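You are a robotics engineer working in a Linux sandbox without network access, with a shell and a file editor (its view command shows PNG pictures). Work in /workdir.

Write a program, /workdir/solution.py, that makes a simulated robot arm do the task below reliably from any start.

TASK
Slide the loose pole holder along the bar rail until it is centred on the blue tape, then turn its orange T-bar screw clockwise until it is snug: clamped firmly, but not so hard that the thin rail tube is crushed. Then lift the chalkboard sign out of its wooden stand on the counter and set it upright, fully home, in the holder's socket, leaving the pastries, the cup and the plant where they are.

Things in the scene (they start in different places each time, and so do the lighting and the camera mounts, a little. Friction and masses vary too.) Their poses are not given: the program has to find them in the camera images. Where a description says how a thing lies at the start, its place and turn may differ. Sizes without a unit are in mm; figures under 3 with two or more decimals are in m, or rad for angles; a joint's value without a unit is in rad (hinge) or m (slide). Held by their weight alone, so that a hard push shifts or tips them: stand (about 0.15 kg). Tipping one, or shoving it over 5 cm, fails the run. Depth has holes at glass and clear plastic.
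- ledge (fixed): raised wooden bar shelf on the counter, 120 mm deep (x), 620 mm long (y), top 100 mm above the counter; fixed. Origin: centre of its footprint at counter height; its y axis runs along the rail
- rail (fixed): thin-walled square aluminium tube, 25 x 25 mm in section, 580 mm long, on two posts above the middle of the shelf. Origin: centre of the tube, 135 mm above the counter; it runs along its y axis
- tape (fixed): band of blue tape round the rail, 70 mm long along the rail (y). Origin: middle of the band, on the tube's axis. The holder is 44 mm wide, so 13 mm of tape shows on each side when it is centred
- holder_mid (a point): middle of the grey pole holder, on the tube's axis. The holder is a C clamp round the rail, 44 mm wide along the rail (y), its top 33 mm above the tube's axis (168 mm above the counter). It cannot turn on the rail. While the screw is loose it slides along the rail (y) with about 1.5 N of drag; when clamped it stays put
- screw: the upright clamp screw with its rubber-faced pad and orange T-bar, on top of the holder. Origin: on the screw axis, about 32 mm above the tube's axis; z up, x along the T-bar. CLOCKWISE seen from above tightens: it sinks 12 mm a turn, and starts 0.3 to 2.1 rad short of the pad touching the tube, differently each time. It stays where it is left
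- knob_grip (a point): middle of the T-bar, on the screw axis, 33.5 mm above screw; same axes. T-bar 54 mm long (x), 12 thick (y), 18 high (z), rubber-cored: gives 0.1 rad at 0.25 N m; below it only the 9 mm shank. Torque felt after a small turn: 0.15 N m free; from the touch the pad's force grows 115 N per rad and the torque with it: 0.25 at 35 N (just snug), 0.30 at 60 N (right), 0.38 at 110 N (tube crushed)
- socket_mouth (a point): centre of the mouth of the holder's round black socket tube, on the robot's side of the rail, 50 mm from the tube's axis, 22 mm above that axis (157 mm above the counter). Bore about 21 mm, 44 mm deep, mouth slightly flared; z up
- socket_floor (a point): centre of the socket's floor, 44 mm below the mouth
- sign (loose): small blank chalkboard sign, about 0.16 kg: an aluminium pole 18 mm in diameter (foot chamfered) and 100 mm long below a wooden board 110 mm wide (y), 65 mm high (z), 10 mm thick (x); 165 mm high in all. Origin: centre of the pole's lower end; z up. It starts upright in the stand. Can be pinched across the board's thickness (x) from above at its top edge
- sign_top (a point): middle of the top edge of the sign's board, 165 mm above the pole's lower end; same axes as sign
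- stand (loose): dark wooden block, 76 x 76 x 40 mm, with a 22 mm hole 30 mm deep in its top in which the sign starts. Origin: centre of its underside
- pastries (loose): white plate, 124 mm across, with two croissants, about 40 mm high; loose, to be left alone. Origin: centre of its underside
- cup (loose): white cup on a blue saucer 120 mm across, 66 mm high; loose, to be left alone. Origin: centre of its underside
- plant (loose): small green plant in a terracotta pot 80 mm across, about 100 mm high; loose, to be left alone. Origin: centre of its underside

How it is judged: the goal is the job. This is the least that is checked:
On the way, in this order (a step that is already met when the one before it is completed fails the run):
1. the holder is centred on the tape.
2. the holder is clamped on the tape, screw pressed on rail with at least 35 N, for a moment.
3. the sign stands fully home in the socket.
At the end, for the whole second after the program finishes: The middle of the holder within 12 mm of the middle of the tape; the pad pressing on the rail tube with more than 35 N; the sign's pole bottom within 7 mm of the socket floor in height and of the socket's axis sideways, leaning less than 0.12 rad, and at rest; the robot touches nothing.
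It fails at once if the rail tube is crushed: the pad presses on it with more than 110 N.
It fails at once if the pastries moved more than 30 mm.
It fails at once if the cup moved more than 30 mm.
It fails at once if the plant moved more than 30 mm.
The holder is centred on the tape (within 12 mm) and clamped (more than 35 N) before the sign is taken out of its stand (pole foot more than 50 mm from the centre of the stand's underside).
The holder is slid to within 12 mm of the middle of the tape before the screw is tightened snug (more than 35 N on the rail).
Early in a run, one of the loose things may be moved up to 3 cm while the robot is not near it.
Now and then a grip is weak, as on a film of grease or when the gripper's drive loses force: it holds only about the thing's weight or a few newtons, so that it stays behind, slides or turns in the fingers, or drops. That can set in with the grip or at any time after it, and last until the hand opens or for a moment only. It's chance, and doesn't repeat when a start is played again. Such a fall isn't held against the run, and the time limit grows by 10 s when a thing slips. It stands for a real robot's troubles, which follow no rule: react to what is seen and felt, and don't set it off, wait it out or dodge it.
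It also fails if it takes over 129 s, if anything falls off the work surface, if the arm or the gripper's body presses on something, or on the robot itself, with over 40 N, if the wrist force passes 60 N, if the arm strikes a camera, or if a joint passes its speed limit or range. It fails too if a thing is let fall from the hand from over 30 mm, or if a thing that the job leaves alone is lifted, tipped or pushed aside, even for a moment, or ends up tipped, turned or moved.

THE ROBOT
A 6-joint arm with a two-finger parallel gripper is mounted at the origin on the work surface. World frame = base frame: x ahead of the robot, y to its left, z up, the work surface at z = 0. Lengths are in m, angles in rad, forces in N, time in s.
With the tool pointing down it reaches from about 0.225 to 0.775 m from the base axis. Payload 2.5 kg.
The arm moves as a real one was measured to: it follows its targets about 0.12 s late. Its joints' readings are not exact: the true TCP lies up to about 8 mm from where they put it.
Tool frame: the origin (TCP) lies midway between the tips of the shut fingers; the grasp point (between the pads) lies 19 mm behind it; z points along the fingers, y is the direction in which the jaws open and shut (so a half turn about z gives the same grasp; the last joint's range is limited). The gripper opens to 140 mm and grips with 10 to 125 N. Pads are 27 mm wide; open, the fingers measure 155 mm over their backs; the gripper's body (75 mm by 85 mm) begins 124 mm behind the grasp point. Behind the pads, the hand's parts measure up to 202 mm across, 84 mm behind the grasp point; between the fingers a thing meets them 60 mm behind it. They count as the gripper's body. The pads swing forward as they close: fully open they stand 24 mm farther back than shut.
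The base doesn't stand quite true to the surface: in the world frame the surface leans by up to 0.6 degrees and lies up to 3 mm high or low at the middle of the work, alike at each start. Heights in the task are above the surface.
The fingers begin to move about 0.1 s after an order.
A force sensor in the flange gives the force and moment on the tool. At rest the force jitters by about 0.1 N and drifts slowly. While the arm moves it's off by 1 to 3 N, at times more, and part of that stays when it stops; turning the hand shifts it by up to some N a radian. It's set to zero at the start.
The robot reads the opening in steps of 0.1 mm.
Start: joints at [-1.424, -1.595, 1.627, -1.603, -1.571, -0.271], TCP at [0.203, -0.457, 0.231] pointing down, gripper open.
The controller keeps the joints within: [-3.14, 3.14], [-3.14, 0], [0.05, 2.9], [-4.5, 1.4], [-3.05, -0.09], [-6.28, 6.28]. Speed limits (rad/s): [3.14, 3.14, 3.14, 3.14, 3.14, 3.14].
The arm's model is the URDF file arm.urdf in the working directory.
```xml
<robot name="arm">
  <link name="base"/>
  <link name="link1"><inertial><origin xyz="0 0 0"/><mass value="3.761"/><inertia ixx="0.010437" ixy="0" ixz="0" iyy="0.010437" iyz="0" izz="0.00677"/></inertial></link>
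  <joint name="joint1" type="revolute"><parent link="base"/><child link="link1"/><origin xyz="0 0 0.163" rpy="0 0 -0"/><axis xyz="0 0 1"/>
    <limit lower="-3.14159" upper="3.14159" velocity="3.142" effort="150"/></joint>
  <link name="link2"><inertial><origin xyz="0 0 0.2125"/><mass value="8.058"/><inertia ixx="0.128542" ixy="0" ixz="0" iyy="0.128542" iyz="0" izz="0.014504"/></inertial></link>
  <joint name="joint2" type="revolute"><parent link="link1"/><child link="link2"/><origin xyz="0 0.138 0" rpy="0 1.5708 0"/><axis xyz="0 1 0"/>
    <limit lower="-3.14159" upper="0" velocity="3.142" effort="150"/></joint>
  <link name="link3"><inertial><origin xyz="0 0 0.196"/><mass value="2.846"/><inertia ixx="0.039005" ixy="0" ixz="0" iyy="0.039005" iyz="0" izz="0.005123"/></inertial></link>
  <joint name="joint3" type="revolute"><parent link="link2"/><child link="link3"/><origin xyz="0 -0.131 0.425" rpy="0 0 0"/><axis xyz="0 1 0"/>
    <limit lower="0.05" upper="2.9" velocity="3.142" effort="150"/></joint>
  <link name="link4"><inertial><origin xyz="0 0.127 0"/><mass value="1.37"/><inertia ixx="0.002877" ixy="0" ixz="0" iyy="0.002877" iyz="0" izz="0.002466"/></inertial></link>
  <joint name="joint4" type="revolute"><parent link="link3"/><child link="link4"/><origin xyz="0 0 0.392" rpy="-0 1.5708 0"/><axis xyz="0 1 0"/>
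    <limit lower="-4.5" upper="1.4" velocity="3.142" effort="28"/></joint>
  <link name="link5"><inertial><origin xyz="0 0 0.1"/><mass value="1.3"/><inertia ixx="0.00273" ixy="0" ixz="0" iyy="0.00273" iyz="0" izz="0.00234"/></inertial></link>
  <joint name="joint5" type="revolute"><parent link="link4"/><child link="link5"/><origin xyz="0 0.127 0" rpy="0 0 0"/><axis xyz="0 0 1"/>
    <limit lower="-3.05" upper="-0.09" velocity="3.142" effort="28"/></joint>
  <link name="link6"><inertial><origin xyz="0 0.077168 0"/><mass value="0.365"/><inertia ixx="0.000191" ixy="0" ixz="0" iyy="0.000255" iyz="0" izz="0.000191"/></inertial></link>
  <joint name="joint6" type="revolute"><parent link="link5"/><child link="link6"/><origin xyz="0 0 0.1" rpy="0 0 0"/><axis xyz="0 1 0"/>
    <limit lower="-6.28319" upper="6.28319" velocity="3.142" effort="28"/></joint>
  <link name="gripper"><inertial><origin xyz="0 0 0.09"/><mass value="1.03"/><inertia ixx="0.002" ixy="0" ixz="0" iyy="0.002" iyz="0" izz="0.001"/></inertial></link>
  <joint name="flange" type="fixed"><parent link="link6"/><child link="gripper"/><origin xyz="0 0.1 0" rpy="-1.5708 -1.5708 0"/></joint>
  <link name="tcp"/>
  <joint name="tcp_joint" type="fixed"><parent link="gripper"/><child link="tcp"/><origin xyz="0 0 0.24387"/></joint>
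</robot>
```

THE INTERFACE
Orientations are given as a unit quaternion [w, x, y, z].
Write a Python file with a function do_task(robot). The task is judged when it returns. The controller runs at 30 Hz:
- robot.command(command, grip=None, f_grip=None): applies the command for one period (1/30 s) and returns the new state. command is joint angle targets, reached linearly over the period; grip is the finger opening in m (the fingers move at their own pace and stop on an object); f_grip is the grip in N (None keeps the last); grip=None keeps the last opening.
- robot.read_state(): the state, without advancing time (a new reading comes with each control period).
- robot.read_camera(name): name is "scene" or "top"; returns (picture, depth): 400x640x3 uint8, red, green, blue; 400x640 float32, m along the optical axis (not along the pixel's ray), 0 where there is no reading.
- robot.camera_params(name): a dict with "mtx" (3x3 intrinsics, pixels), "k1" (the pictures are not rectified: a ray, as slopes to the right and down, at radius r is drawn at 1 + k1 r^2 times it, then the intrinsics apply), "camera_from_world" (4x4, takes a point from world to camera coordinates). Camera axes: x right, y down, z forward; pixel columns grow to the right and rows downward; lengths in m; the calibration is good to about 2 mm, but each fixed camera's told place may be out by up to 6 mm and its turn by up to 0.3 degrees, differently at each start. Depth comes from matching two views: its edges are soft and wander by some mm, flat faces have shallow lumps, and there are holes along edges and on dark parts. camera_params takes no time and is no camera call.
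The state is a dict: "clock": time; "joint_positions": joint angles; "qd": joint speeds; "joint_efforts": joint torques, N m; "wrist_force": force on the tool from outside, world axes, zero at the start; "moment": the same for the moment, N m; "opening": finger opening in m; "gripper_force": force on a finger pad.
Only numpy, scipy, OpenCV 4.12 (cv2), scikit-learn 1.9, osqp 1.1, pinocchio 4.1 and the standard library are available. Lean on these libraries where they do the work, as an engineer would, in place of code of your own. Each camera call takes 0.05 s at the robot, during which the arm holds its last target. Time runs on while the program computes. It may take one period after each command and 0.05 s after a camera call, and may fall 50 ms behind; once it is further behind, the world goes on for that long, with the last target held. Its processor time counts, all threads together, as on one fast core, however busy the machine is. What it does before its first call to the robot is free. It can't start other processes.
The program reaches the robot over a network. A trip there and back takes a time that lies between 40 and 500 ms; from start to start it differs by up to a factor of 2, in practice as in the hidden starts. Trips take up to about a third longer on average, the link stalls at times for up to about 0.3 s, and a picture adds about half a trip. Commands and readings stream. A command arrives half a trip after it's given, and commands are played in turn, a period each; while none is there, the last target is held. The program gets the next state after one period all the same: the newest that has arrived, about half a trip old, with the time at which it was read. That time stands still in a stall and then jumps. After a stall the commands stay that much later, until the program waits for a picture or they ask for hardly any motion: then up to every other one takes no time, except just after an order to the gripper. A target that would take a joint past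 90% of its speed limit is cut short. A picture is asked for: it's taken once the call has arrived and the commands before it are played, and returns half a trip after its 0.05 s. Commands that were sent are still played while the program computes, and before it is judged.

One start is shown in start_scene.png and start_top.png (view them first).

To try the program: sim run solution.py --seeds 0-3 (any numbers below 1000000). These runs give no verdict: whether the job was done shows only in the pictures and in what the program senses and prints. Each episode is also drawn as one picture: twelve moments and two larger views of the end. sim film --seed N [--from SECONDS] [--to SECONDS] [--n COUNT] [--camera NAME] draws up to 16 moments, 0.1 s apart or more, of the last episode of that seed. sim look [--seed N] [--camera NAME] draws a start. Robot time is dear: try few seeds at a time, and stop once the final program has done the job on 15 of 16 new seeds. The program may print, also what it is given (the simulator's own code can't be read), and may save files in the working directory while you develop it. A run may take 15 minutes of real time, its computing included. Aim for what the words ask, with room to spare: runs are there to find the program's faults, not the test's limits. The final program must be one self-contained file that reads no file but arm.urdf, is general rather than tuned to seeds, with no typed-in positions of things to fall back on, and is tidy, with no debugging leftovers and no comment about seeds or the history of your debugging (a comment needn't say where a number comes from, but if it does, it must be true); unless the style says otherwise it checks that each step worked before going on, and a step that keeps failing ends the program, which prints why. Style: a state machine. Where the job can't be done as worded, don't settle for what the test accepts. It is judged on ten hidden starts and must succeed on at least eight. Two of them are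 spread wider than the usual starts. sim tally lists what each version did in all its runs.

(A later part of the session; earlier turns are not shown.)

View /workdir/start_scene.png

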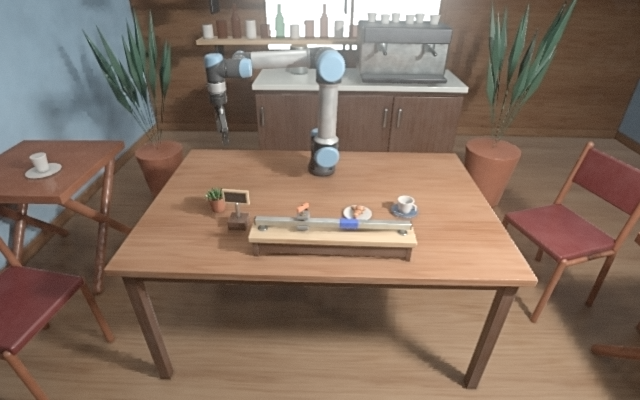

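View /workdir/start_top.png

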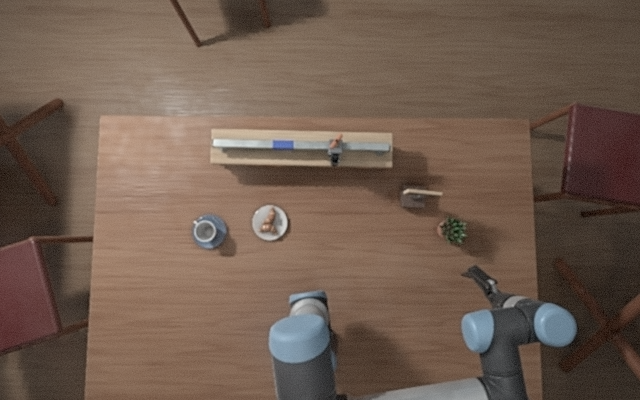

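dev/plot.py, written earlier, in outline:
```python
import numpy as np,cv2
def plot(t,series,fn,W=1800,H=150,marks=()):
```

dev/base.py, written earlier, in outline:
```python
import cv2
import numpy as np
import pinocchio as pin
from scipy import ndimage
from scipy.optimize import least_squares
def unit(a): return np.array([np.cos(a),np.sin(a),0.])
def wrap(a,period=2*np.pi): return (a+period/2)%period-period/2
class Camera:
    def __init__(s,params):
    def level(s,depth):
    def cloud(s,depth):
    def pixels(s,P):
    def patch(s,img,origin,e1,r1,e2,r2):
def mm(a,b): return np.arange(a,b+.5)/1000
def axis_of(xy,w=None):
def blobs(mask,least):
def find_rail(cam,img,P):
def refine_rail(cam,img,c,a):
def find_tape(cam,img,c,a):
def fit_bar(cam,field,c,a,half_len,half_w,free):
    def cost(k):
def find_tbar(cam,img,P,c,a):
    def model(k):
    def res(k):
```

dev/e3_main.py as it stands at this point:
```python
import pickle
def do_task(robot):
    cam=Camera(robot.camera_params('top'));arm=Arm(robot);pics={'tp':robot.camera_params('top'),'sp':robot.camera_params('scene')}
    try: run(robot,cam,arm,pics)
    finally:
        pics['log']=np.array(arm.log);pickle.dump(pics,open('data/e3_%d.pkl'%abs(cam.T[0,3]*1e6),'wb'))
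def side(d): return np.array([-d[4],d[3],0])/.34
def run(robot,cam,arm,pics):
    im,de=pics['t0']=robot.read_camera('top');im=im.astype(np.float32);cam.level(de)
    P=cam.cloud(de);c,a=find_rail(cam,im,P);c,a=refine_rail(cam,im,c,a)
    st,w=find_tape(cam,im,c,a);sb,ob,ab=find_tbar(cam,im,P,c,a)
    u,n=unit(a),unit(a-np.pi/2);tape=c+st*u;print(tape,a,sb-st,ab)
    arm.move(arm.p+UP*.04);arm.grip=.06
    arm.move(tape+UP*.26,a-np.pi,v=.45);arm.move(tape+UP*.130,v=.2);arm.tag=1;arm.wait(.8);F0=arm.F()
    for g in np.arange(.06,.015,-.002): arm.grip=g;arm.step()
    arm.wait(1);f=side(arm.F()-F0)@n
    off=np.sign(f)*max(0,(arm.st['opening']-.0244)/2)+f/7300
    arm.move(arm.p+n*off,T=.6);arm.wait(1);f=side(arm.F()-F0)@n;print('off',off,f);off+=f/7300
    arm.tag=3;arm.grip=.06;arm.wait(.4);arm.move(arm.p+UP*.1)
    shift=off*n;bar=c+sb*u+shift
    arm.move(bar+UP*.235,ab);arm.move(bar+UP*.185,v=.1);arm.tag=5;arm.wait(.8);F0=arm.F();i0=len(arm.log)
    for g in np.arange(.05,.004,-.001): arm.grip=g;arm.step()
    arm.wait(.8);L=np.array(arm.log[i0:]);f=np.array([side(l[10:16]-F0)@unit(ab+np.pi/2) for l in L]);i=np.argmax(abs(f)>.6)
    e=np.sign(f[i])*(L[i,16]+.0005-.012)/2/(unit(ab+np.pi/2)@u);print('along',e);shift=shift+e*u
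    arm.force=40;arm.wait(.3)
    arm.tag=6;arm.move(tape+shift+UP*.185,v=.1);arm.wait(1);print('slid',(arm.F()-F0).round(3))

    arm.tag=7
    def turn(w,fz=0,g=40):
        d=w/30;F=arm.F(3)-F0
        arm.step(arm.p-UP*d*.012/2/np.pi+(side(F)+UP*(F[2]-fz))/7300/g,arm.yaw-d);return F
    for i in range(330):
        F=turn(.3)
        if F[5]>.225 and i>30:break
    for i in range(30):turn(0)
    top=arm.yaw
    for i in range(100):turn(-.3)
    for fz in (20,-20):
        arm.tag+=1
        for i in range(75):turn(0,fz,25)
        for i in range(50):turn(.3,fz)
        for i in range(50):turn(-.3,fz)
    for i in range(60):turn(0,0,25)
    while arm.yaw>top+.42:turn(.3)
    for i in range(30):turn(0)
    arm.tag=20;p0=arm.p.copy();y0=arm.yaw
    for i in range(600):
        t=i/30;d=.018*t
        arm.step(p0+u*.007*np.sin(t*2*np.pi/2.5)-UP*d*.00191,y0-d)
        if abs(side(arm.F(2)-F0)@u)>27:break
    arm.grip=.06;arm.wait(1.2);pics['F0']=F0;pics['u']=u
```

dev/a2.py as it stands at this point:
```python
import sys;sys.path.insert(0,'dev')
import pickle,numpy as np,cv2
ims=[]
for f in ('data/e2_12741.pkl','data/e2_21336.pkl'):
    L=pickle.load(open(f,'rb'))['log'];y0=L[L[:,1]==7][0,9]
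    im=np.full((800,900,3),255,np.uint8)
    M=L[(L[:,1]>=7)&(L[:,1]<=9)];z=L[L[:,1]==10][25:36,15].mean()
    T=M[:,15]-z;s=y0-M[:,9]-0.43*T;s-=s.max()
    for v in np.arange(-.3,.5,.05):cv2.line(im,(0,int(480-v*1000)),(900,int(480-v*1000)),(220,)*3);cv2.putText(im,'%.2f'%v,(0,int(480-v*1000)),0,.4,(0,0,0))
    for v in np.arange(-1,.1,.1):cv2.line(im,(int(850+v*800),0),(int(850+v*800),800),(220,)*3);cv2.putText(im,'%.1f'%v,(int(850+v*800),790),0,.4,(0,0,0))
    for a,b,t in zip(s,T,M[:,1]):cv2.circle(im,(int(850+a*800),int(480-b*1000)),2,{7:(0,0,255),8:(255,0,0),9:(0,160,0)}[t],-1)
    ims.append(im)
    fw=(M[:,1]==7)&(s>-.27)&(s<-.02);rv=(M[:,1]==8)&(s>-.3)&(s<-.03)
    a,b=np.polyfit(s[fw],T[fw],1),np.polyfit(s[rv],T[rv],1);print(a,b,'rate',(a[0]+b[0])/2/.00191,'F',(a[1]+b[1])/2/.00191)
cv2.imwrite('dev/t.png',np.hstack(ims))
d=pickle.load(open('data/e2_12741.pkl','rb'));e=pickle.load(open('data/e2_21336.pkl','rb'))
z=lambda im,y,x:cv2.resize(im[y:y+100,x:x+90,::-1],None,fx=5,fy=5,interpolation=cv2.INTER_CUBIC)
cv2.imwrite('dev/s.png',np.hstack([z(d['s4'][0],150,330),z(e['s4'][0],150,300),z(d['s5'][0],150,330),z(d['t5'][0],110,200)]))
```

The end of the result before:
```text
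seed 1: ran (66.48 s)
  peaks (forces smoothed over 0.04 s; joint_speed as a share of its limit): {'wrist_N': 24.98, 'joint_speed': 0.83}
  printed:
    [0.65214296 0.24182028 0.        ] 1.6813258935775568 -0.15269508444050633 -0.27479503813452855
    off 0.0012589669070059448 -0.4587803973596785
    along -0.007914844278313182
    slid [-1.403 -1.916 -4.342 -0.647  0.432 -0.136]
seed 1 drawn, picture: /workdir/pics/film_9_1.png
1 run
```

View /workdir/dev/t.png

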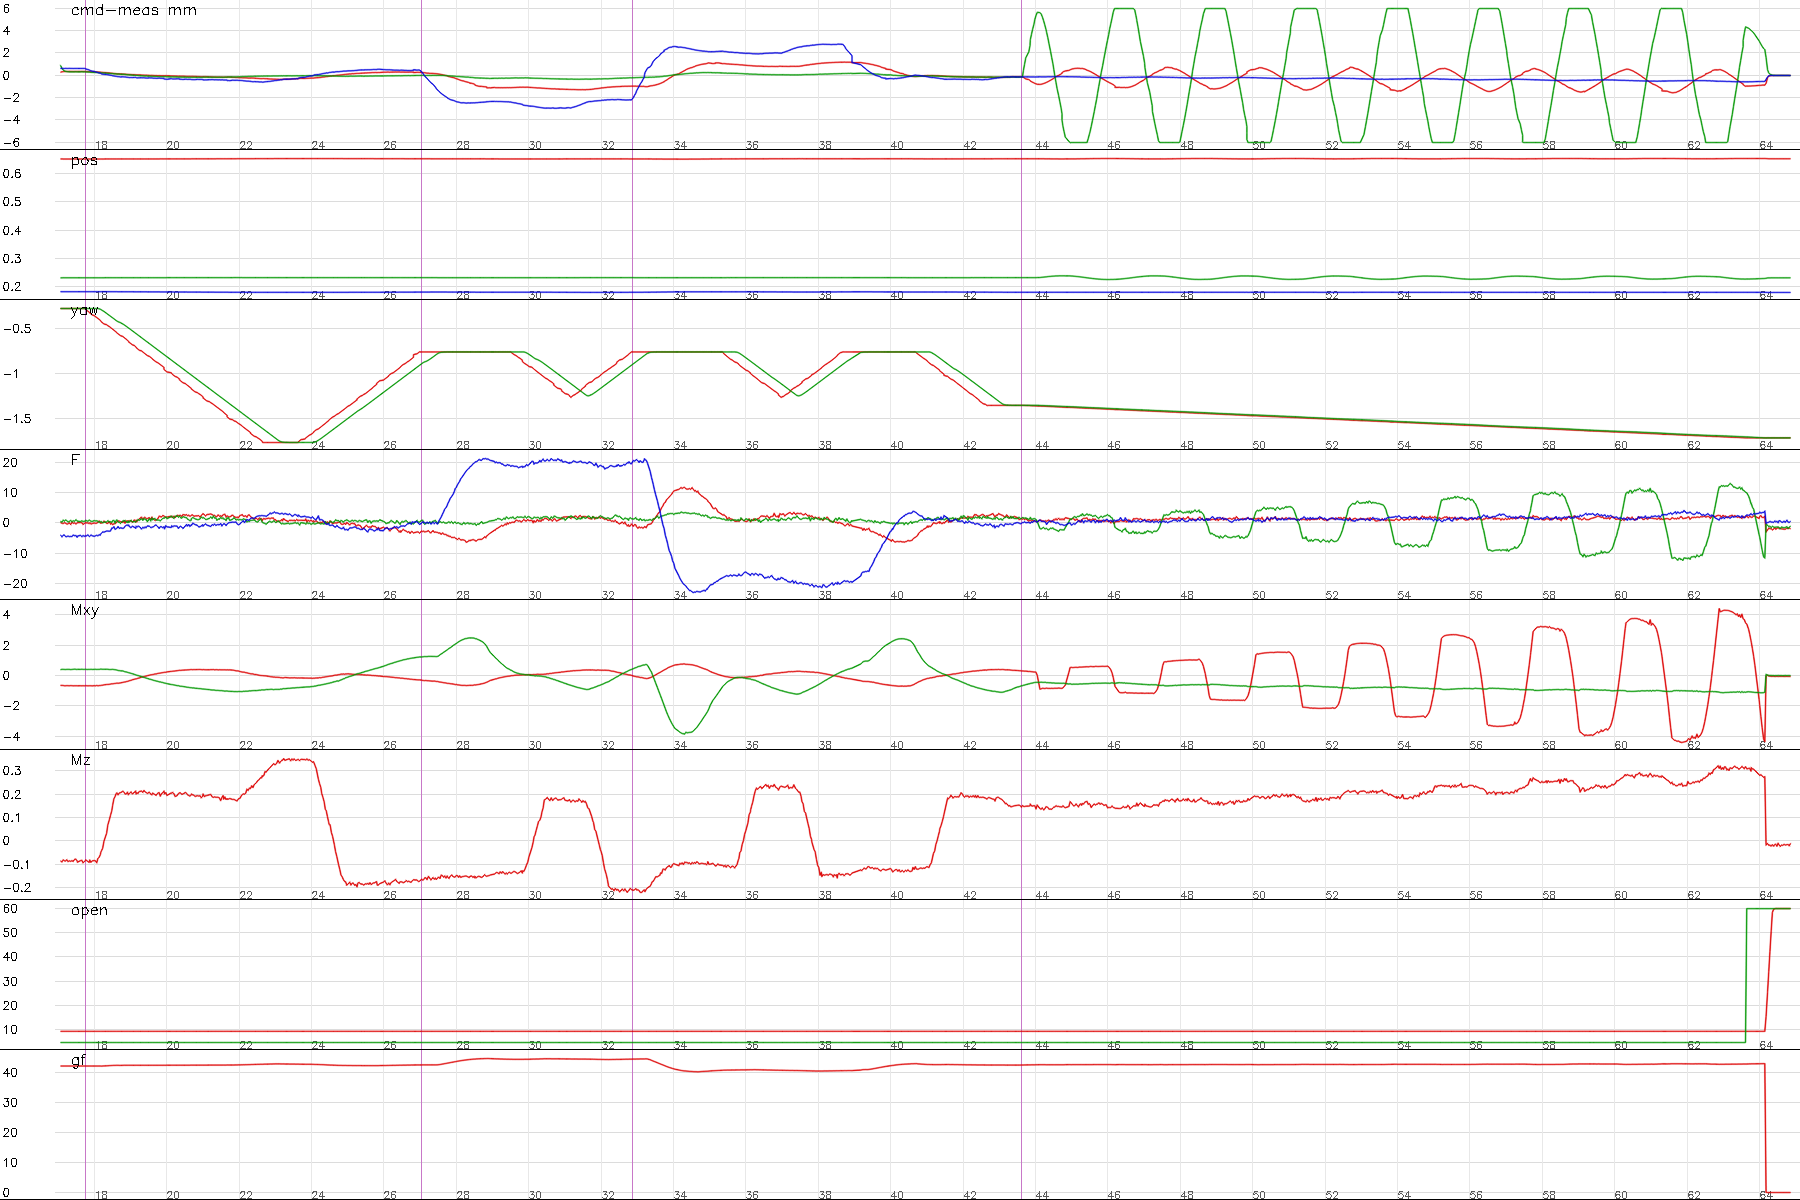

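```bash
cd /workdir; cat > dev/a3.py <<'E'
import sys;sys.path.insert(0,'dev')
import pickle,numpy as np,cv2
from plot import plot
d=pickle.load(open('data/e3_12741.pkl','rb'));L=d['log'];u=d['u'];F0=d['F0']
for a,b in ((19.5,21.5),(25.8,27),(30.6,31.3),(32.3,32.9),(36.3,37.1),(38.2,38.8),(41.8,42.6)):
    m=(L[:,0]>a)&(L[:,0]<b);print(a,L[m][:,[9,12,15]].mean(0).round(3))
M=L[L[:,1]==20];z=M[-8:,15].mean();print(z);M=M[:-25]
f=(np.c_[-(M[:,14]-F0[4]),M[:,13]-F0[3]]/.34)@u[:2]
T=M[:,15]-z;s=M[0,9]-M[:,9]-.43*(T-T[:20].mean());v=np.gradient(M[:,6:9]@u)*30
plot(M[:,0],[('f',f),('T',T),('s',s),('v',v)],'dev/t.png',H=250)
m=(abs(v)>.008)&(M[:,0]>45)
for sg in (1,-1):
    k=m&(v*sg>0);print(np.polyfit(s[k],T[k],1),np.polyfit(s[k],f[k],1))
E
python3 dev/a3.py
```

View /workdir/dev/t.png

```text
19.5 [-0.952 -0.899  0.199]
25.8 [-1.062 -0.91  -0.174]
30.6 [-1.035 20.568  0.178]
32.3 [-0.97  19.439 -0.209]
36.3 [ -1.032 -17.918   0.231]
38.2 [ -0.94  -19.863  -0.144]
41.8 [-1.065  0.111  0.192]
-0.015392921050713701
[0.42378823 0.14106103] [-34.73338666  -2.04111457]
[0.60232973 0.15495095] [41.21731992  0.55277658]
```

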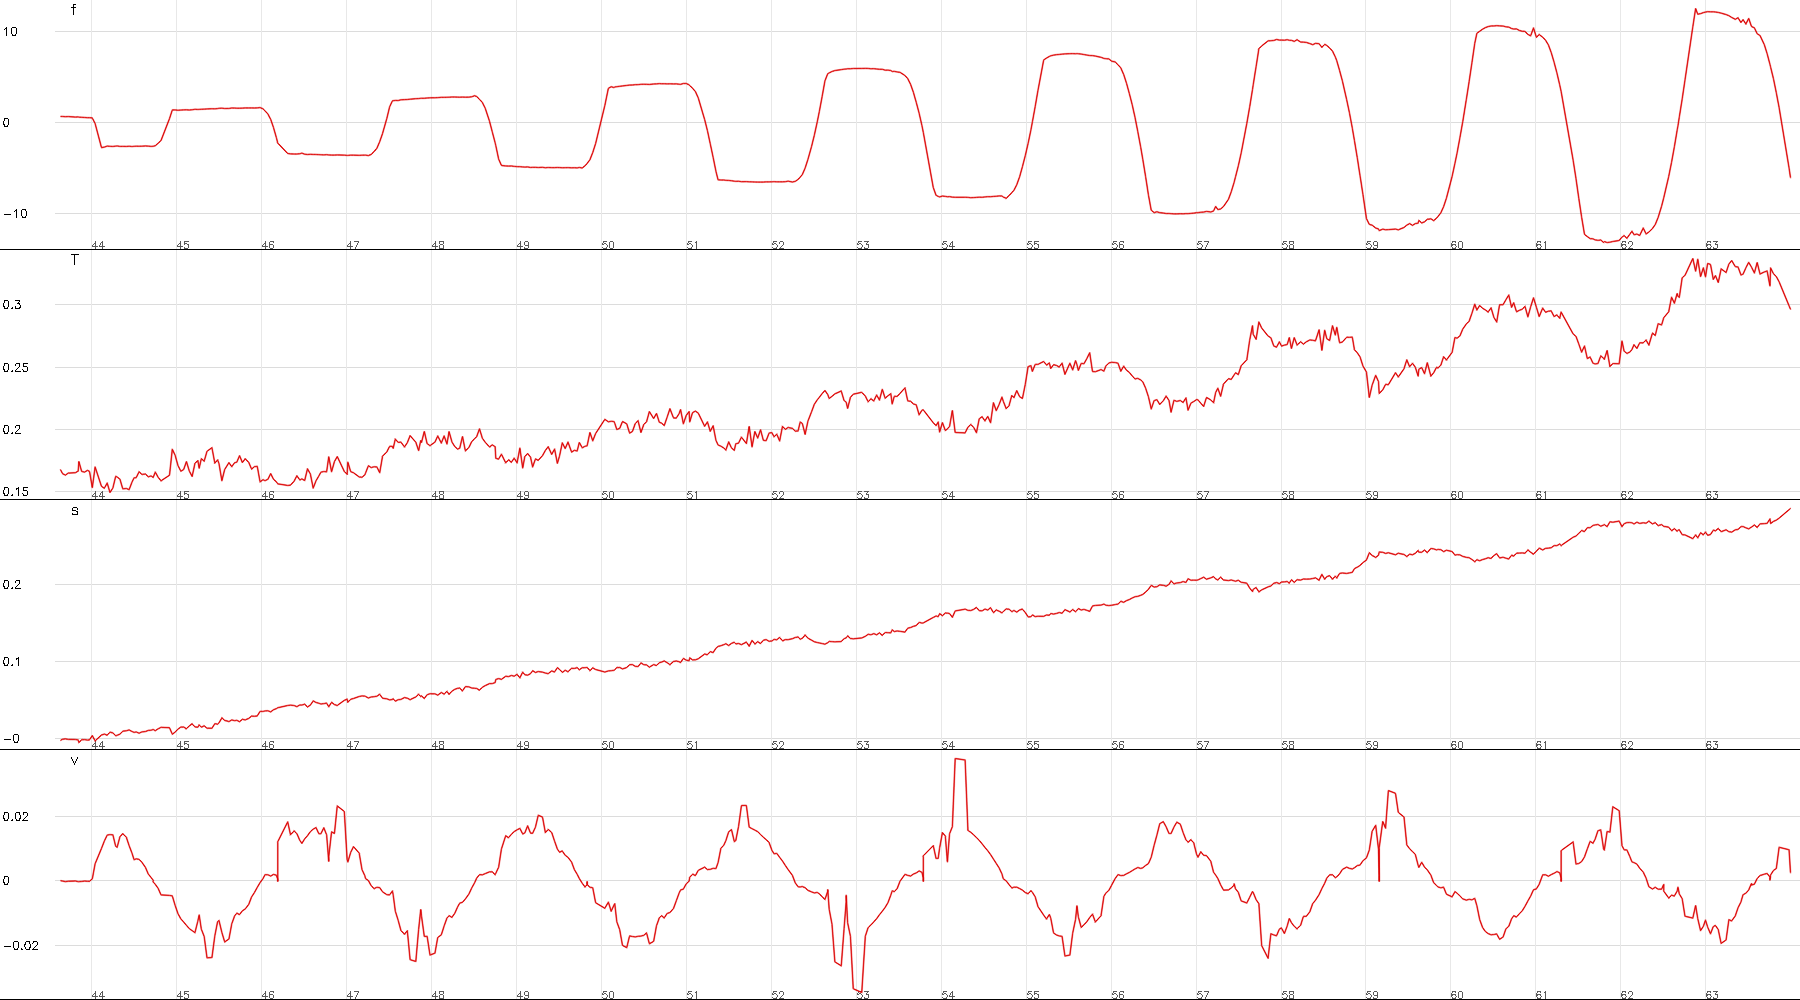

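```bash
cd /workdir; python3 - <<'E'
s=open('dev/e2_main.py').read().replace('e2_','e4_')
s=s[:s.index("    arm.tag=7")]+'''
    arm.tag=7
    def turn(w,fz=0,g=40):
        d=w/30;F=arm.F(3)-F0
        arm.step(arm.p-UP*d*.012/2/np.pi+(side(F)+UP*(F[2]-fz))/7300/g,arm.yaw-d);return F
    for i in range(330):
        F=turn(.3)
        if F[5]>.21 and i>30:break
    top=arm.yaw
    for k,fz in enumerate((0,22,-22,0)):
        arm.tag=8
        while arm.yaw<top+.95:turn(-.6)
        for i in range(90):turn(0,fz,25)
        arm.tag=10+k
        while arm.yaw>top+(.08 if fz>0 else -.03):turn(.2,fz)
        for i in range(30):turn(0,fz)
    arm.tag=20
    arm.grip=.06;arm.wait(1.2);pics['F0']=F0;pics['u']=u
'''
open('dev/e4_main.py','w').write(s)
E
cat dev/base.py dev/arm.py dev/e4_main.py > dev/e4.py; sim run dev/e4.py --seeds 1
cat > dev/a4.py <<'E'
import pickle,numpy as np,cv2
from scipy.optimize import least_squares
L=pickle.load(open('data/e4_12741.pkl','rb'))['log']
im=np.full((900,1500,3),255,np.uint8);im2=im.copy()
for k,col in zip(range(10,14),((0,0,0),(0,0,255),(255,0,0),(0,160,0))):
    M=L[L[:,1]==k];T=M[:,15];s=-M[:,9]-.43*T;m=np.arange(len(M))>62;m[-12:]=False
    r=least_squares(lambda p:p[0]-.04*(s[m]-1.2)+p[1]*np.maximum(0,s[m]-p[2])-T[m],[.2,.6,1.3]).x
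    print(k,'Fz',M[m,12].mean().round(1),r.round(3))
    for a,b,z,fz in zip(s,T,M[:,8],M[:,12]):
        cv2.circle(im,(int((a-.8)*1500),int(800-b*2000)),2,col,-1)
        cv2.circle(im2,(int((a-.8)*1500),int(450-(z+.00191*a-.1846)*2e5)),2,col,-1)
    A=np.c_[np.ones(m.sum()),s[m],np.maximum(0,s[m]-r[2])];print(' z mm',np.linalg.lstsq(A,M[m,8]*1000,rcond=None)[0].round(2),' Fz',np.linalg.lstsq(A,M[m,12],rcond=None)[0].round(2),' My',np.linalg.lstsq(A,M[m,14],rcond=None)[0].round(2))
cv2.imwrite('dev/t.png',np.vstack([im[:600],im2]))
E
python3 dev/a4.py
```

View /workdir/dev/t.png

```text
seed 1: ran (67.17 s)
  peaks (forces smoothed over 0.04 s; joint_speed as a share of its limit): {'wrist_N': 24.72, 'joint_speed': 0.83}
  printed:
    [0.65214296 0.24182028 0.        ] 1.6813258935775568 -0.15269508444050633 -0.27479503813452855
    off 0.0012589669070059448 -0.4587803973596785
    along -0.007914844278313182
    slid [-1.403 -1.916 -4.342 -0.647  0.432 -0.136]
seed 1 drawn, picture: /workdir/pics/film_10_1.png
1 run
10 Fz 1.2 [0.174 0.665 1.318]
 z mm [184.78  -1.88   1.14]  Fz [-2.61  2.36  6.99]  My [-0.54 -0.2   0.75]
11 Fz 23.1 [0.163 0.576 1.292]
 z mm [183.82  -1.66   1.04]  Fz [15.85  5.54  2.63]  My [ 0.07 -0.67  1.45]
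12 Fz -21.0 [0.224 0.621 1.374]
 z mm [185.47  -1.86   0.94]  Fz [-19.2   -1.96  14.14]  My [-0.66 -0.19  1.42]
13 Fz 1.2 [0.174 0.678 1.311]
 z mm [184.77  -1.87   1.08]  Fz [-1.23  1.22  8.65]  My [-0.08 -0.57  1.25]
```

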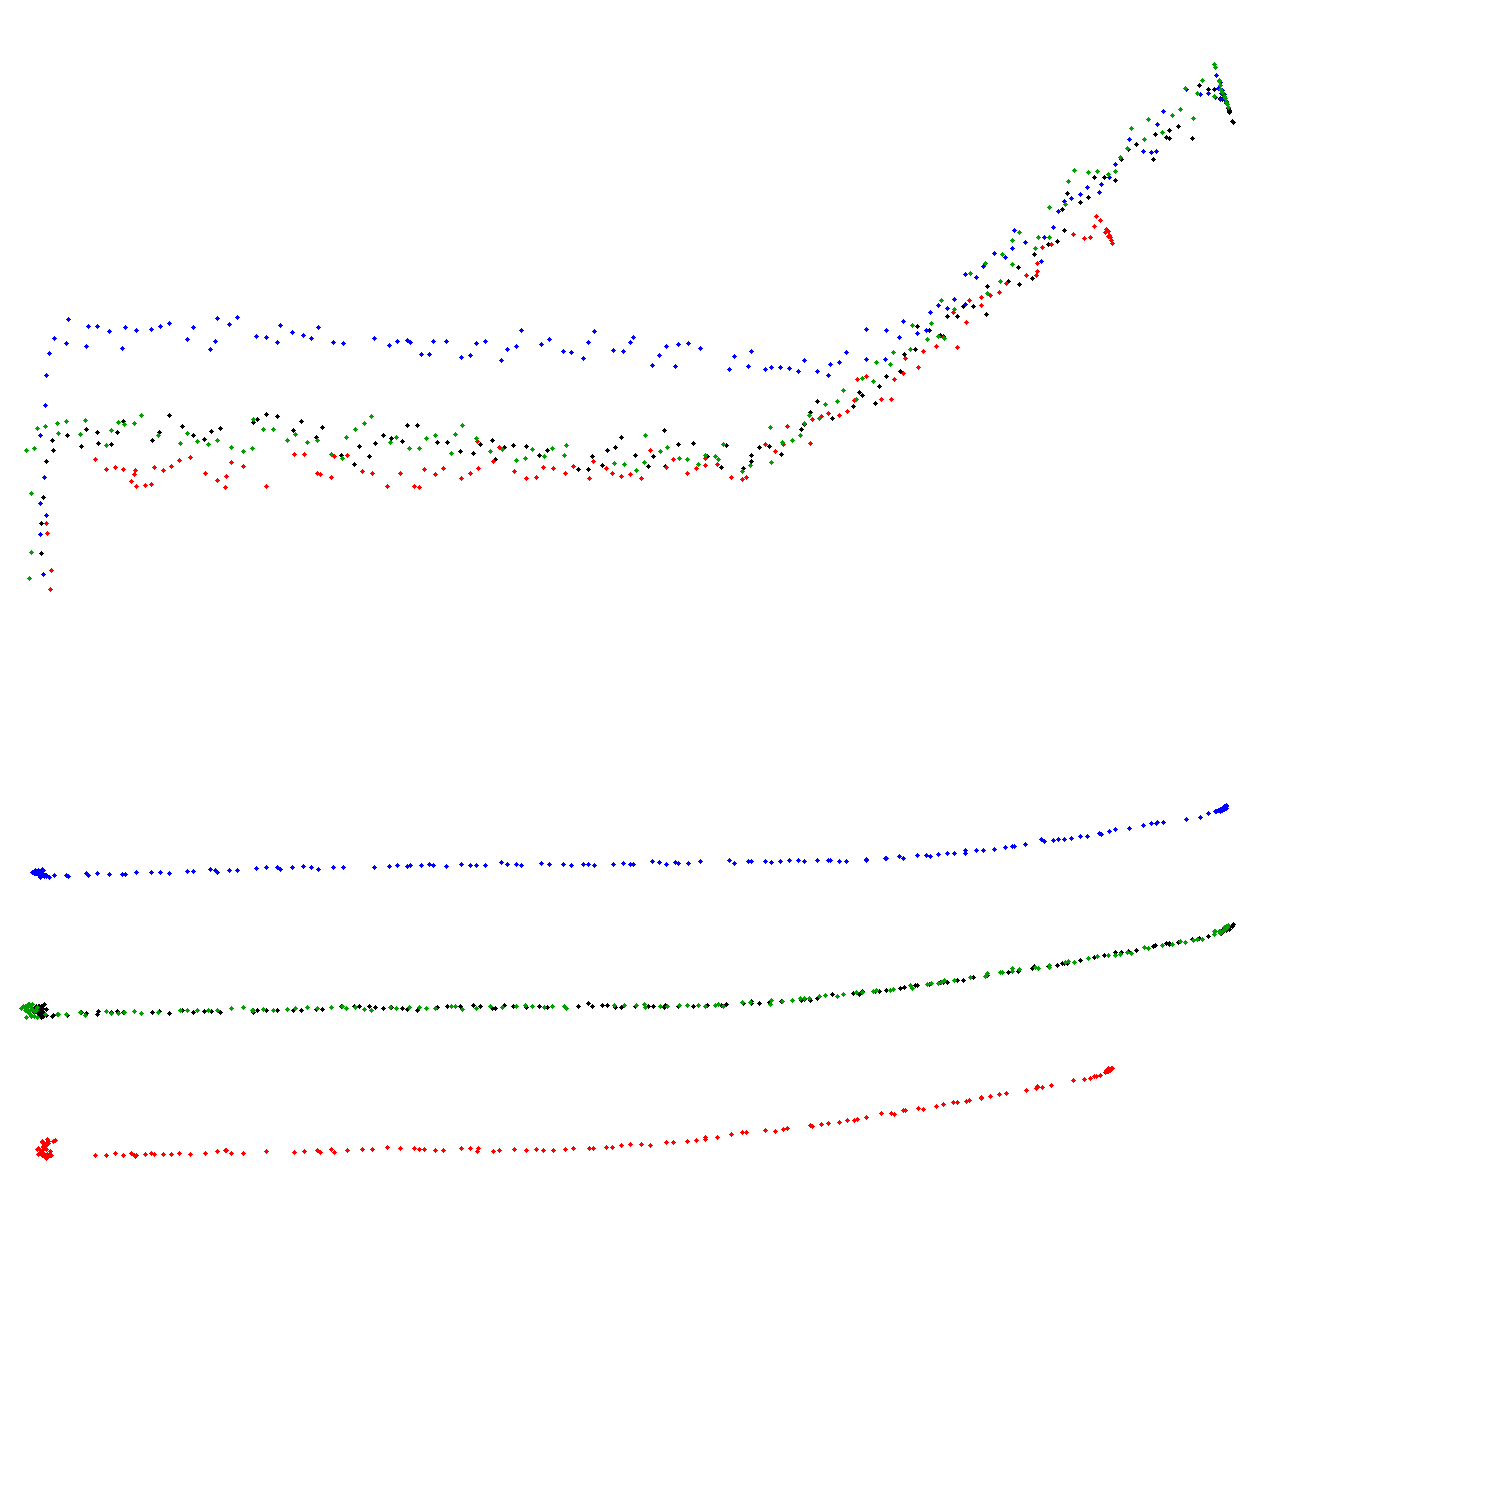

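```bash
cd /workdir; cat > dev/a4.py <<'E'
import pickle,numpy as np,cv2
from scipy.optimize import least_squares
from scipy.ndimage import gaussian_filter1d as G
L=pickle.load(open('data/e4_12741.pkl','rb'))['log']
im=np.full((1200,1400,3),255,np.uint8)
for v in np.arange(.8,1.7,.1):cv2.line(im,(int((v-.8)*1500),0),(int((v-.8)*1500),1200),(220,)*3);cv2.putText(im,'%.1f'%v,(int((v-.8)*1500),1190),0,.5,(0,0,0))
for v in np.arange(-.4,.7,.1):cv2.line(im,(0,int(950-v*700)),(1400,int(950-v*700)),(220,)*3);cv2.putText(im,'%.1f'%v,(0,int(950-v*700)),0,.5,(0,0,0))
for k,col in zip(range(10,14),((0,0,0),(0,0,255),(255,0,0),(0,160,0))):
    M=L[L[:,1]==k];T=G(M[:,15],2);s=-M[:,9]-.43*T;m=np.arange(len(M))>62;m[-12:]=False
    Fz=G(M[:,12],3);z=(M[:,8]+.00191*s-.1846)*1000+.024*Fz
    r=least_squares(lambda p:p[0]+p[3]*s[m]+p[1]*np.maximum(0,s[m]-p[2])-z[m],[.2,1,1.3,0]).x
    print(k,Fz[m][:40].mean().round(1),r.round(3))
    for a,b,zz in zip(s[m],T[m],z[m]):
        cv2.circle(im,(int((a-.8)*1500),int(800-b*2000)),2,col,-1)
        cv2.circle(im,(int((a-.8)*1500),int(950-(zz-.2)*700)),2,col,-1)
cv2.imwrite('dev/t.png',im)
E
python3 dev/a4.py
```

View /workdir/dev/t.png

```text
10 0.0 [0.119 1.305 1.317 0.086]
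11 22.0 [-0.003  1.266  1.209  0.026]
12 -21.5 [0.377 1.298 1.386 0.03 ]
13 0.2 [0.069 1.273 1.33  0.132]
```

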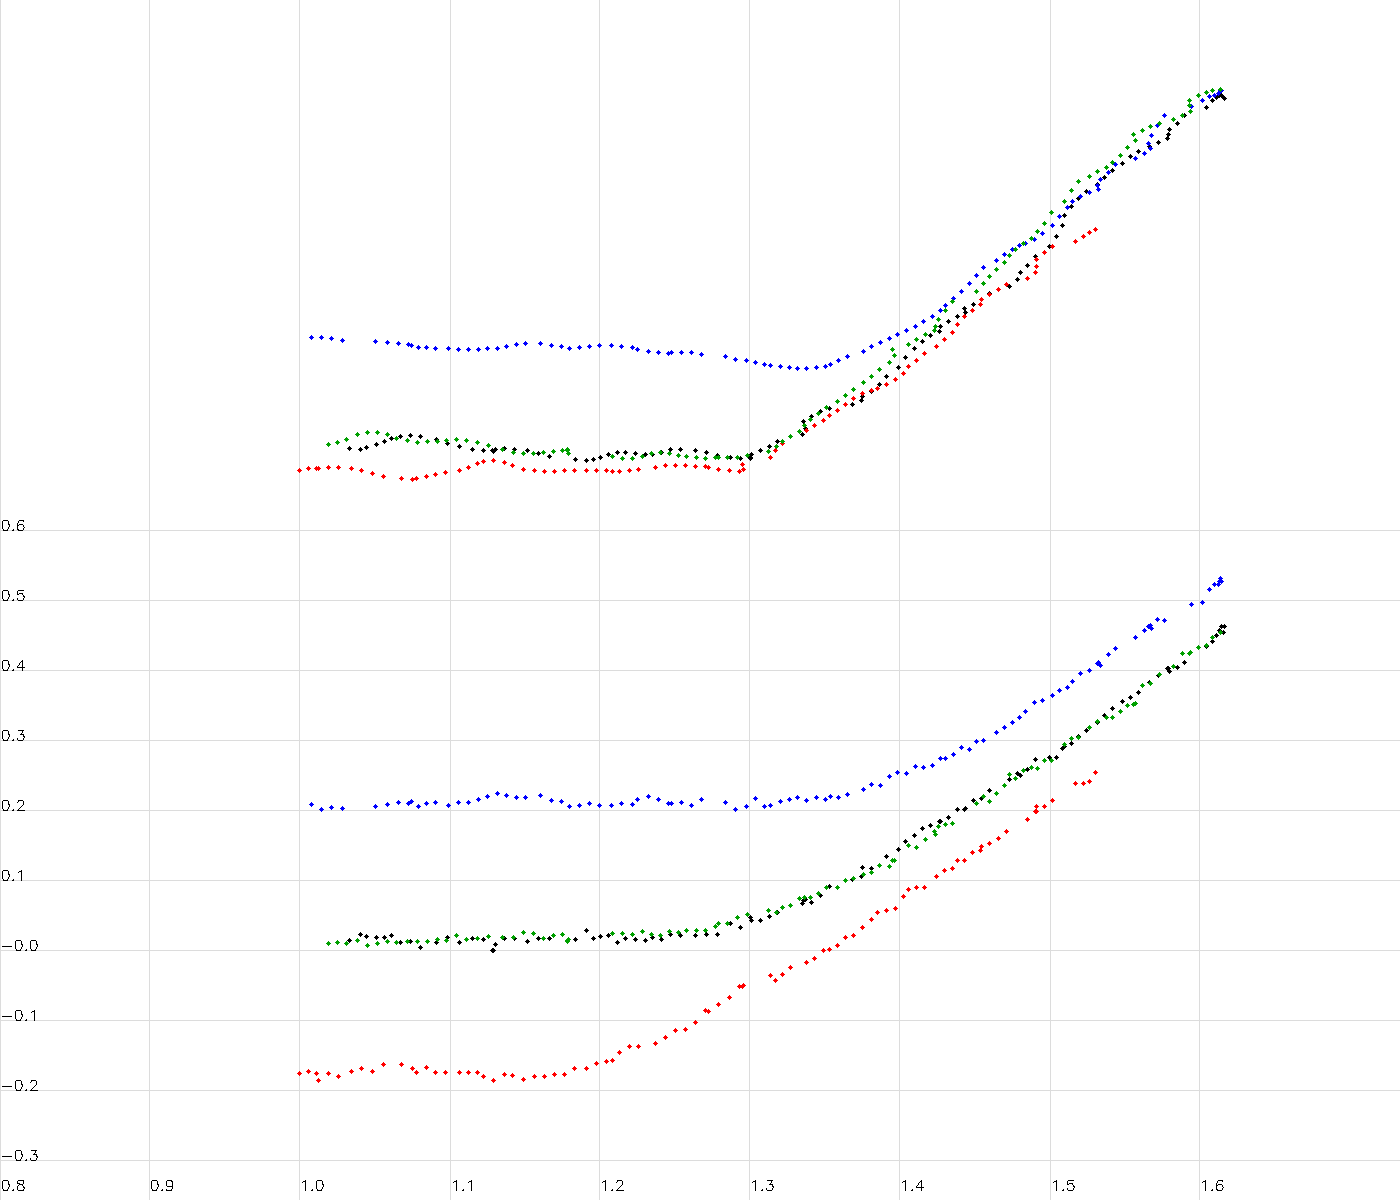

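```bash
cd /workdir; cat > dev/a5.py <<'E'
import sys;sys.path.insert(0,'dev')
from base import *
import pickle
R=[]
for f,k,z in (('data/e2_12741.pkl','s4',.3045),('data/e2_21336.pkl','s4',.3045),('data/e2_12741.pkl','s5',.2455)):
    d=pickle.load(open(f,'rb'));cam=Camera(d['sp']);cam.level(d[k][1]);a=d['a']
    p=cam.patch(d[k][0],d['sock']+UP*z+.005*unit(a-np.pi/2),unit(a),mm(-80,80),UP,mm(-190,60)[::-1])
    p=cv2.resize(p[...,::-1],None,fx=4,fy=4,interpolation=cv2.INTER_CUBIC);p[::40,::8]=(0,255,0);p[::8,::40]=(0,255,0);R.append(p)
cv2.imwrite('dev/t.png',np.hstack(R))
E
python3 dev/a5.py; for s in 10 11 12 13 14 15 16 17 18 19 20 21; do sim look --seed $s --camera top; done; ls pics
```

View /workdir/dev/t.png

```text
picture: /workdir/pics/look_1.png
picture: /workdir/pics/look_2.png
picture: /workdir/pics/look_3.png
picture: /workdir/pics/look_4.png
picture: /workdir/pics/look_5.png
picture: /workdir/pics/look_6.png
picture: /workdir/pics/look_7.png
picture: /workdir/pics/look_8.png
picture: /workdir/pics/look_9.png
picture: /workdir/pics/look_10.png
picture: /workdir/pics/look_11.png
picture: /workdir/pics/look_12.png
film_10_1.png
film_6_0.png
film_6_1.png
film_8_1.png
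film_8_2.png
film_9_1.png
look_1.png
look_10.png
look_11.png
look_12.png
look_2.png
look_3.png
look_4.png
look_5.png
look_6.png
look_7.png
look_8.png
look_9.png
```

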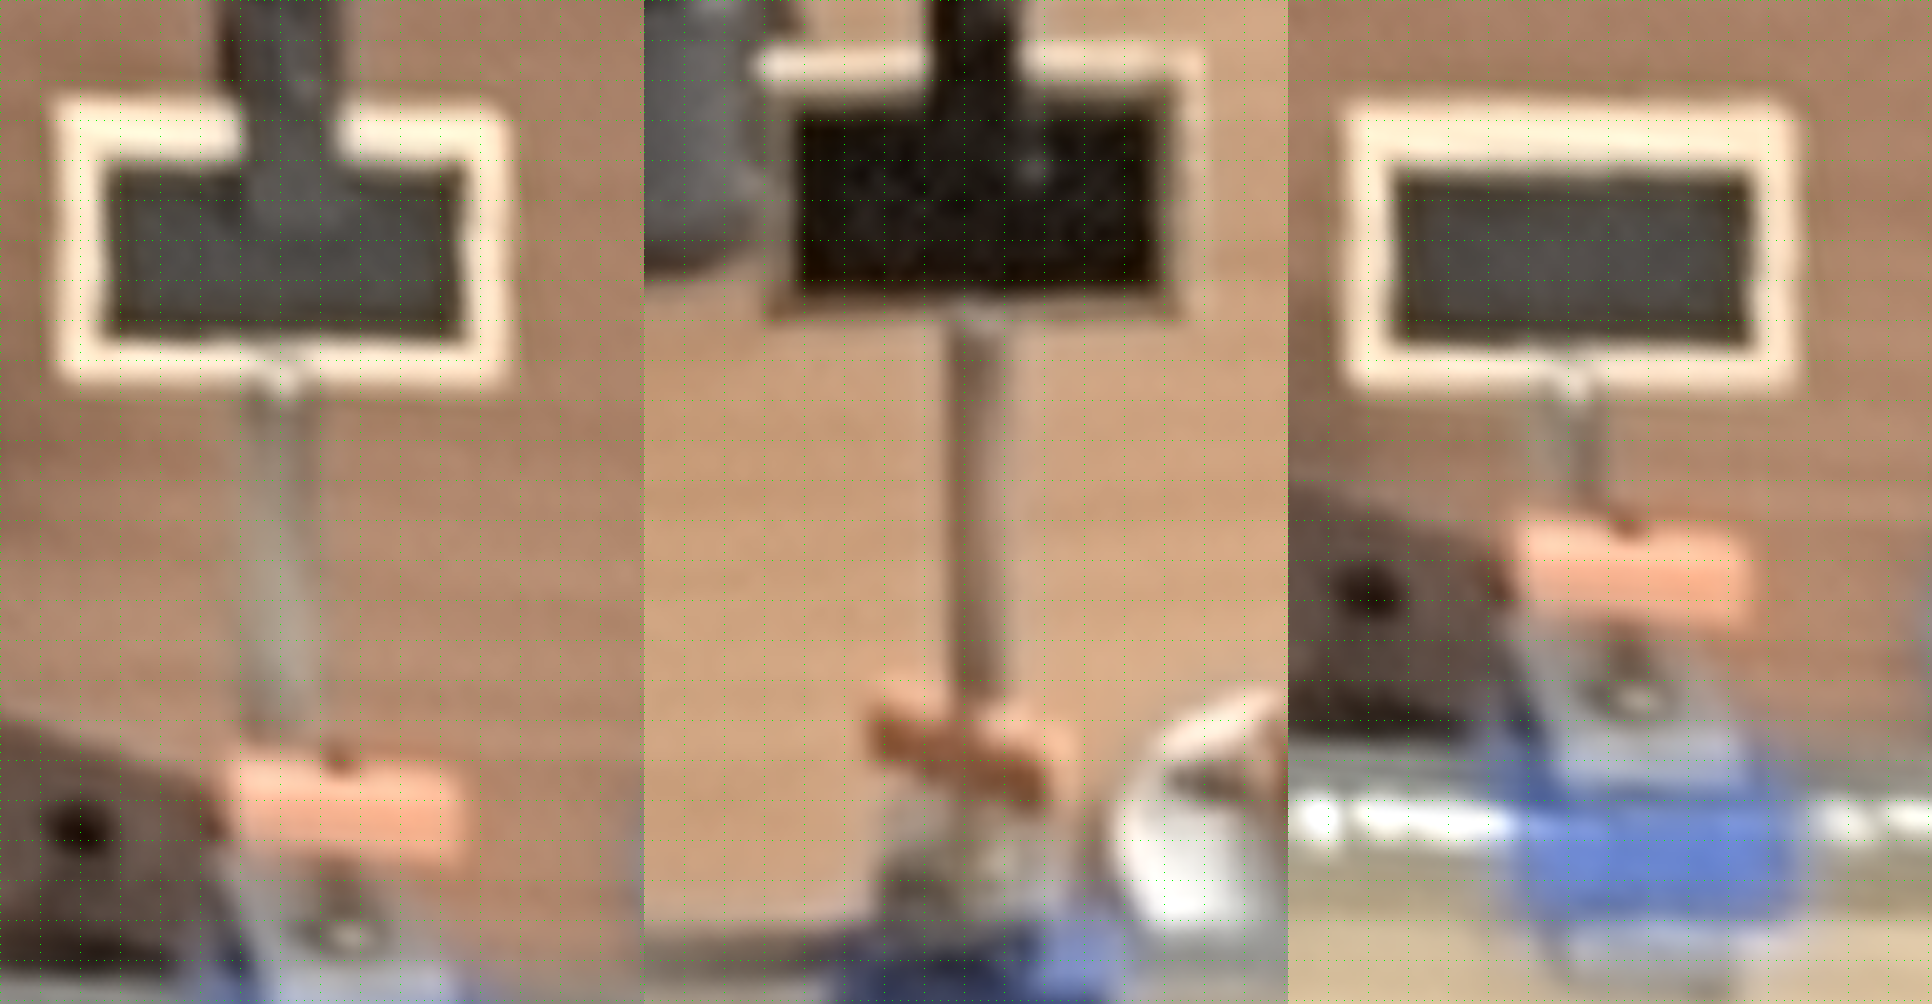

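```bash
cd /workdir; python3 -c "
import cv2,numpy as np
I=[cv2.imread('pics/look_%d.png'%i) for i in range(1,13)];print(I[0].shape)
I=[cv2.resize(cv2.resize(i,(640,400))[90:290,130:520],None,fx=1.6,fy=1.6,interpolation=cv2.INTER_CUBIC) for i in I]
cv2.imwrite('dev/t.png',np.vstack([np.hstack(I[k:k+3]) for k in (0,3,6,9)]))"
```

View /workdir/dev/t.png

```text
(400, 640, 3)
```

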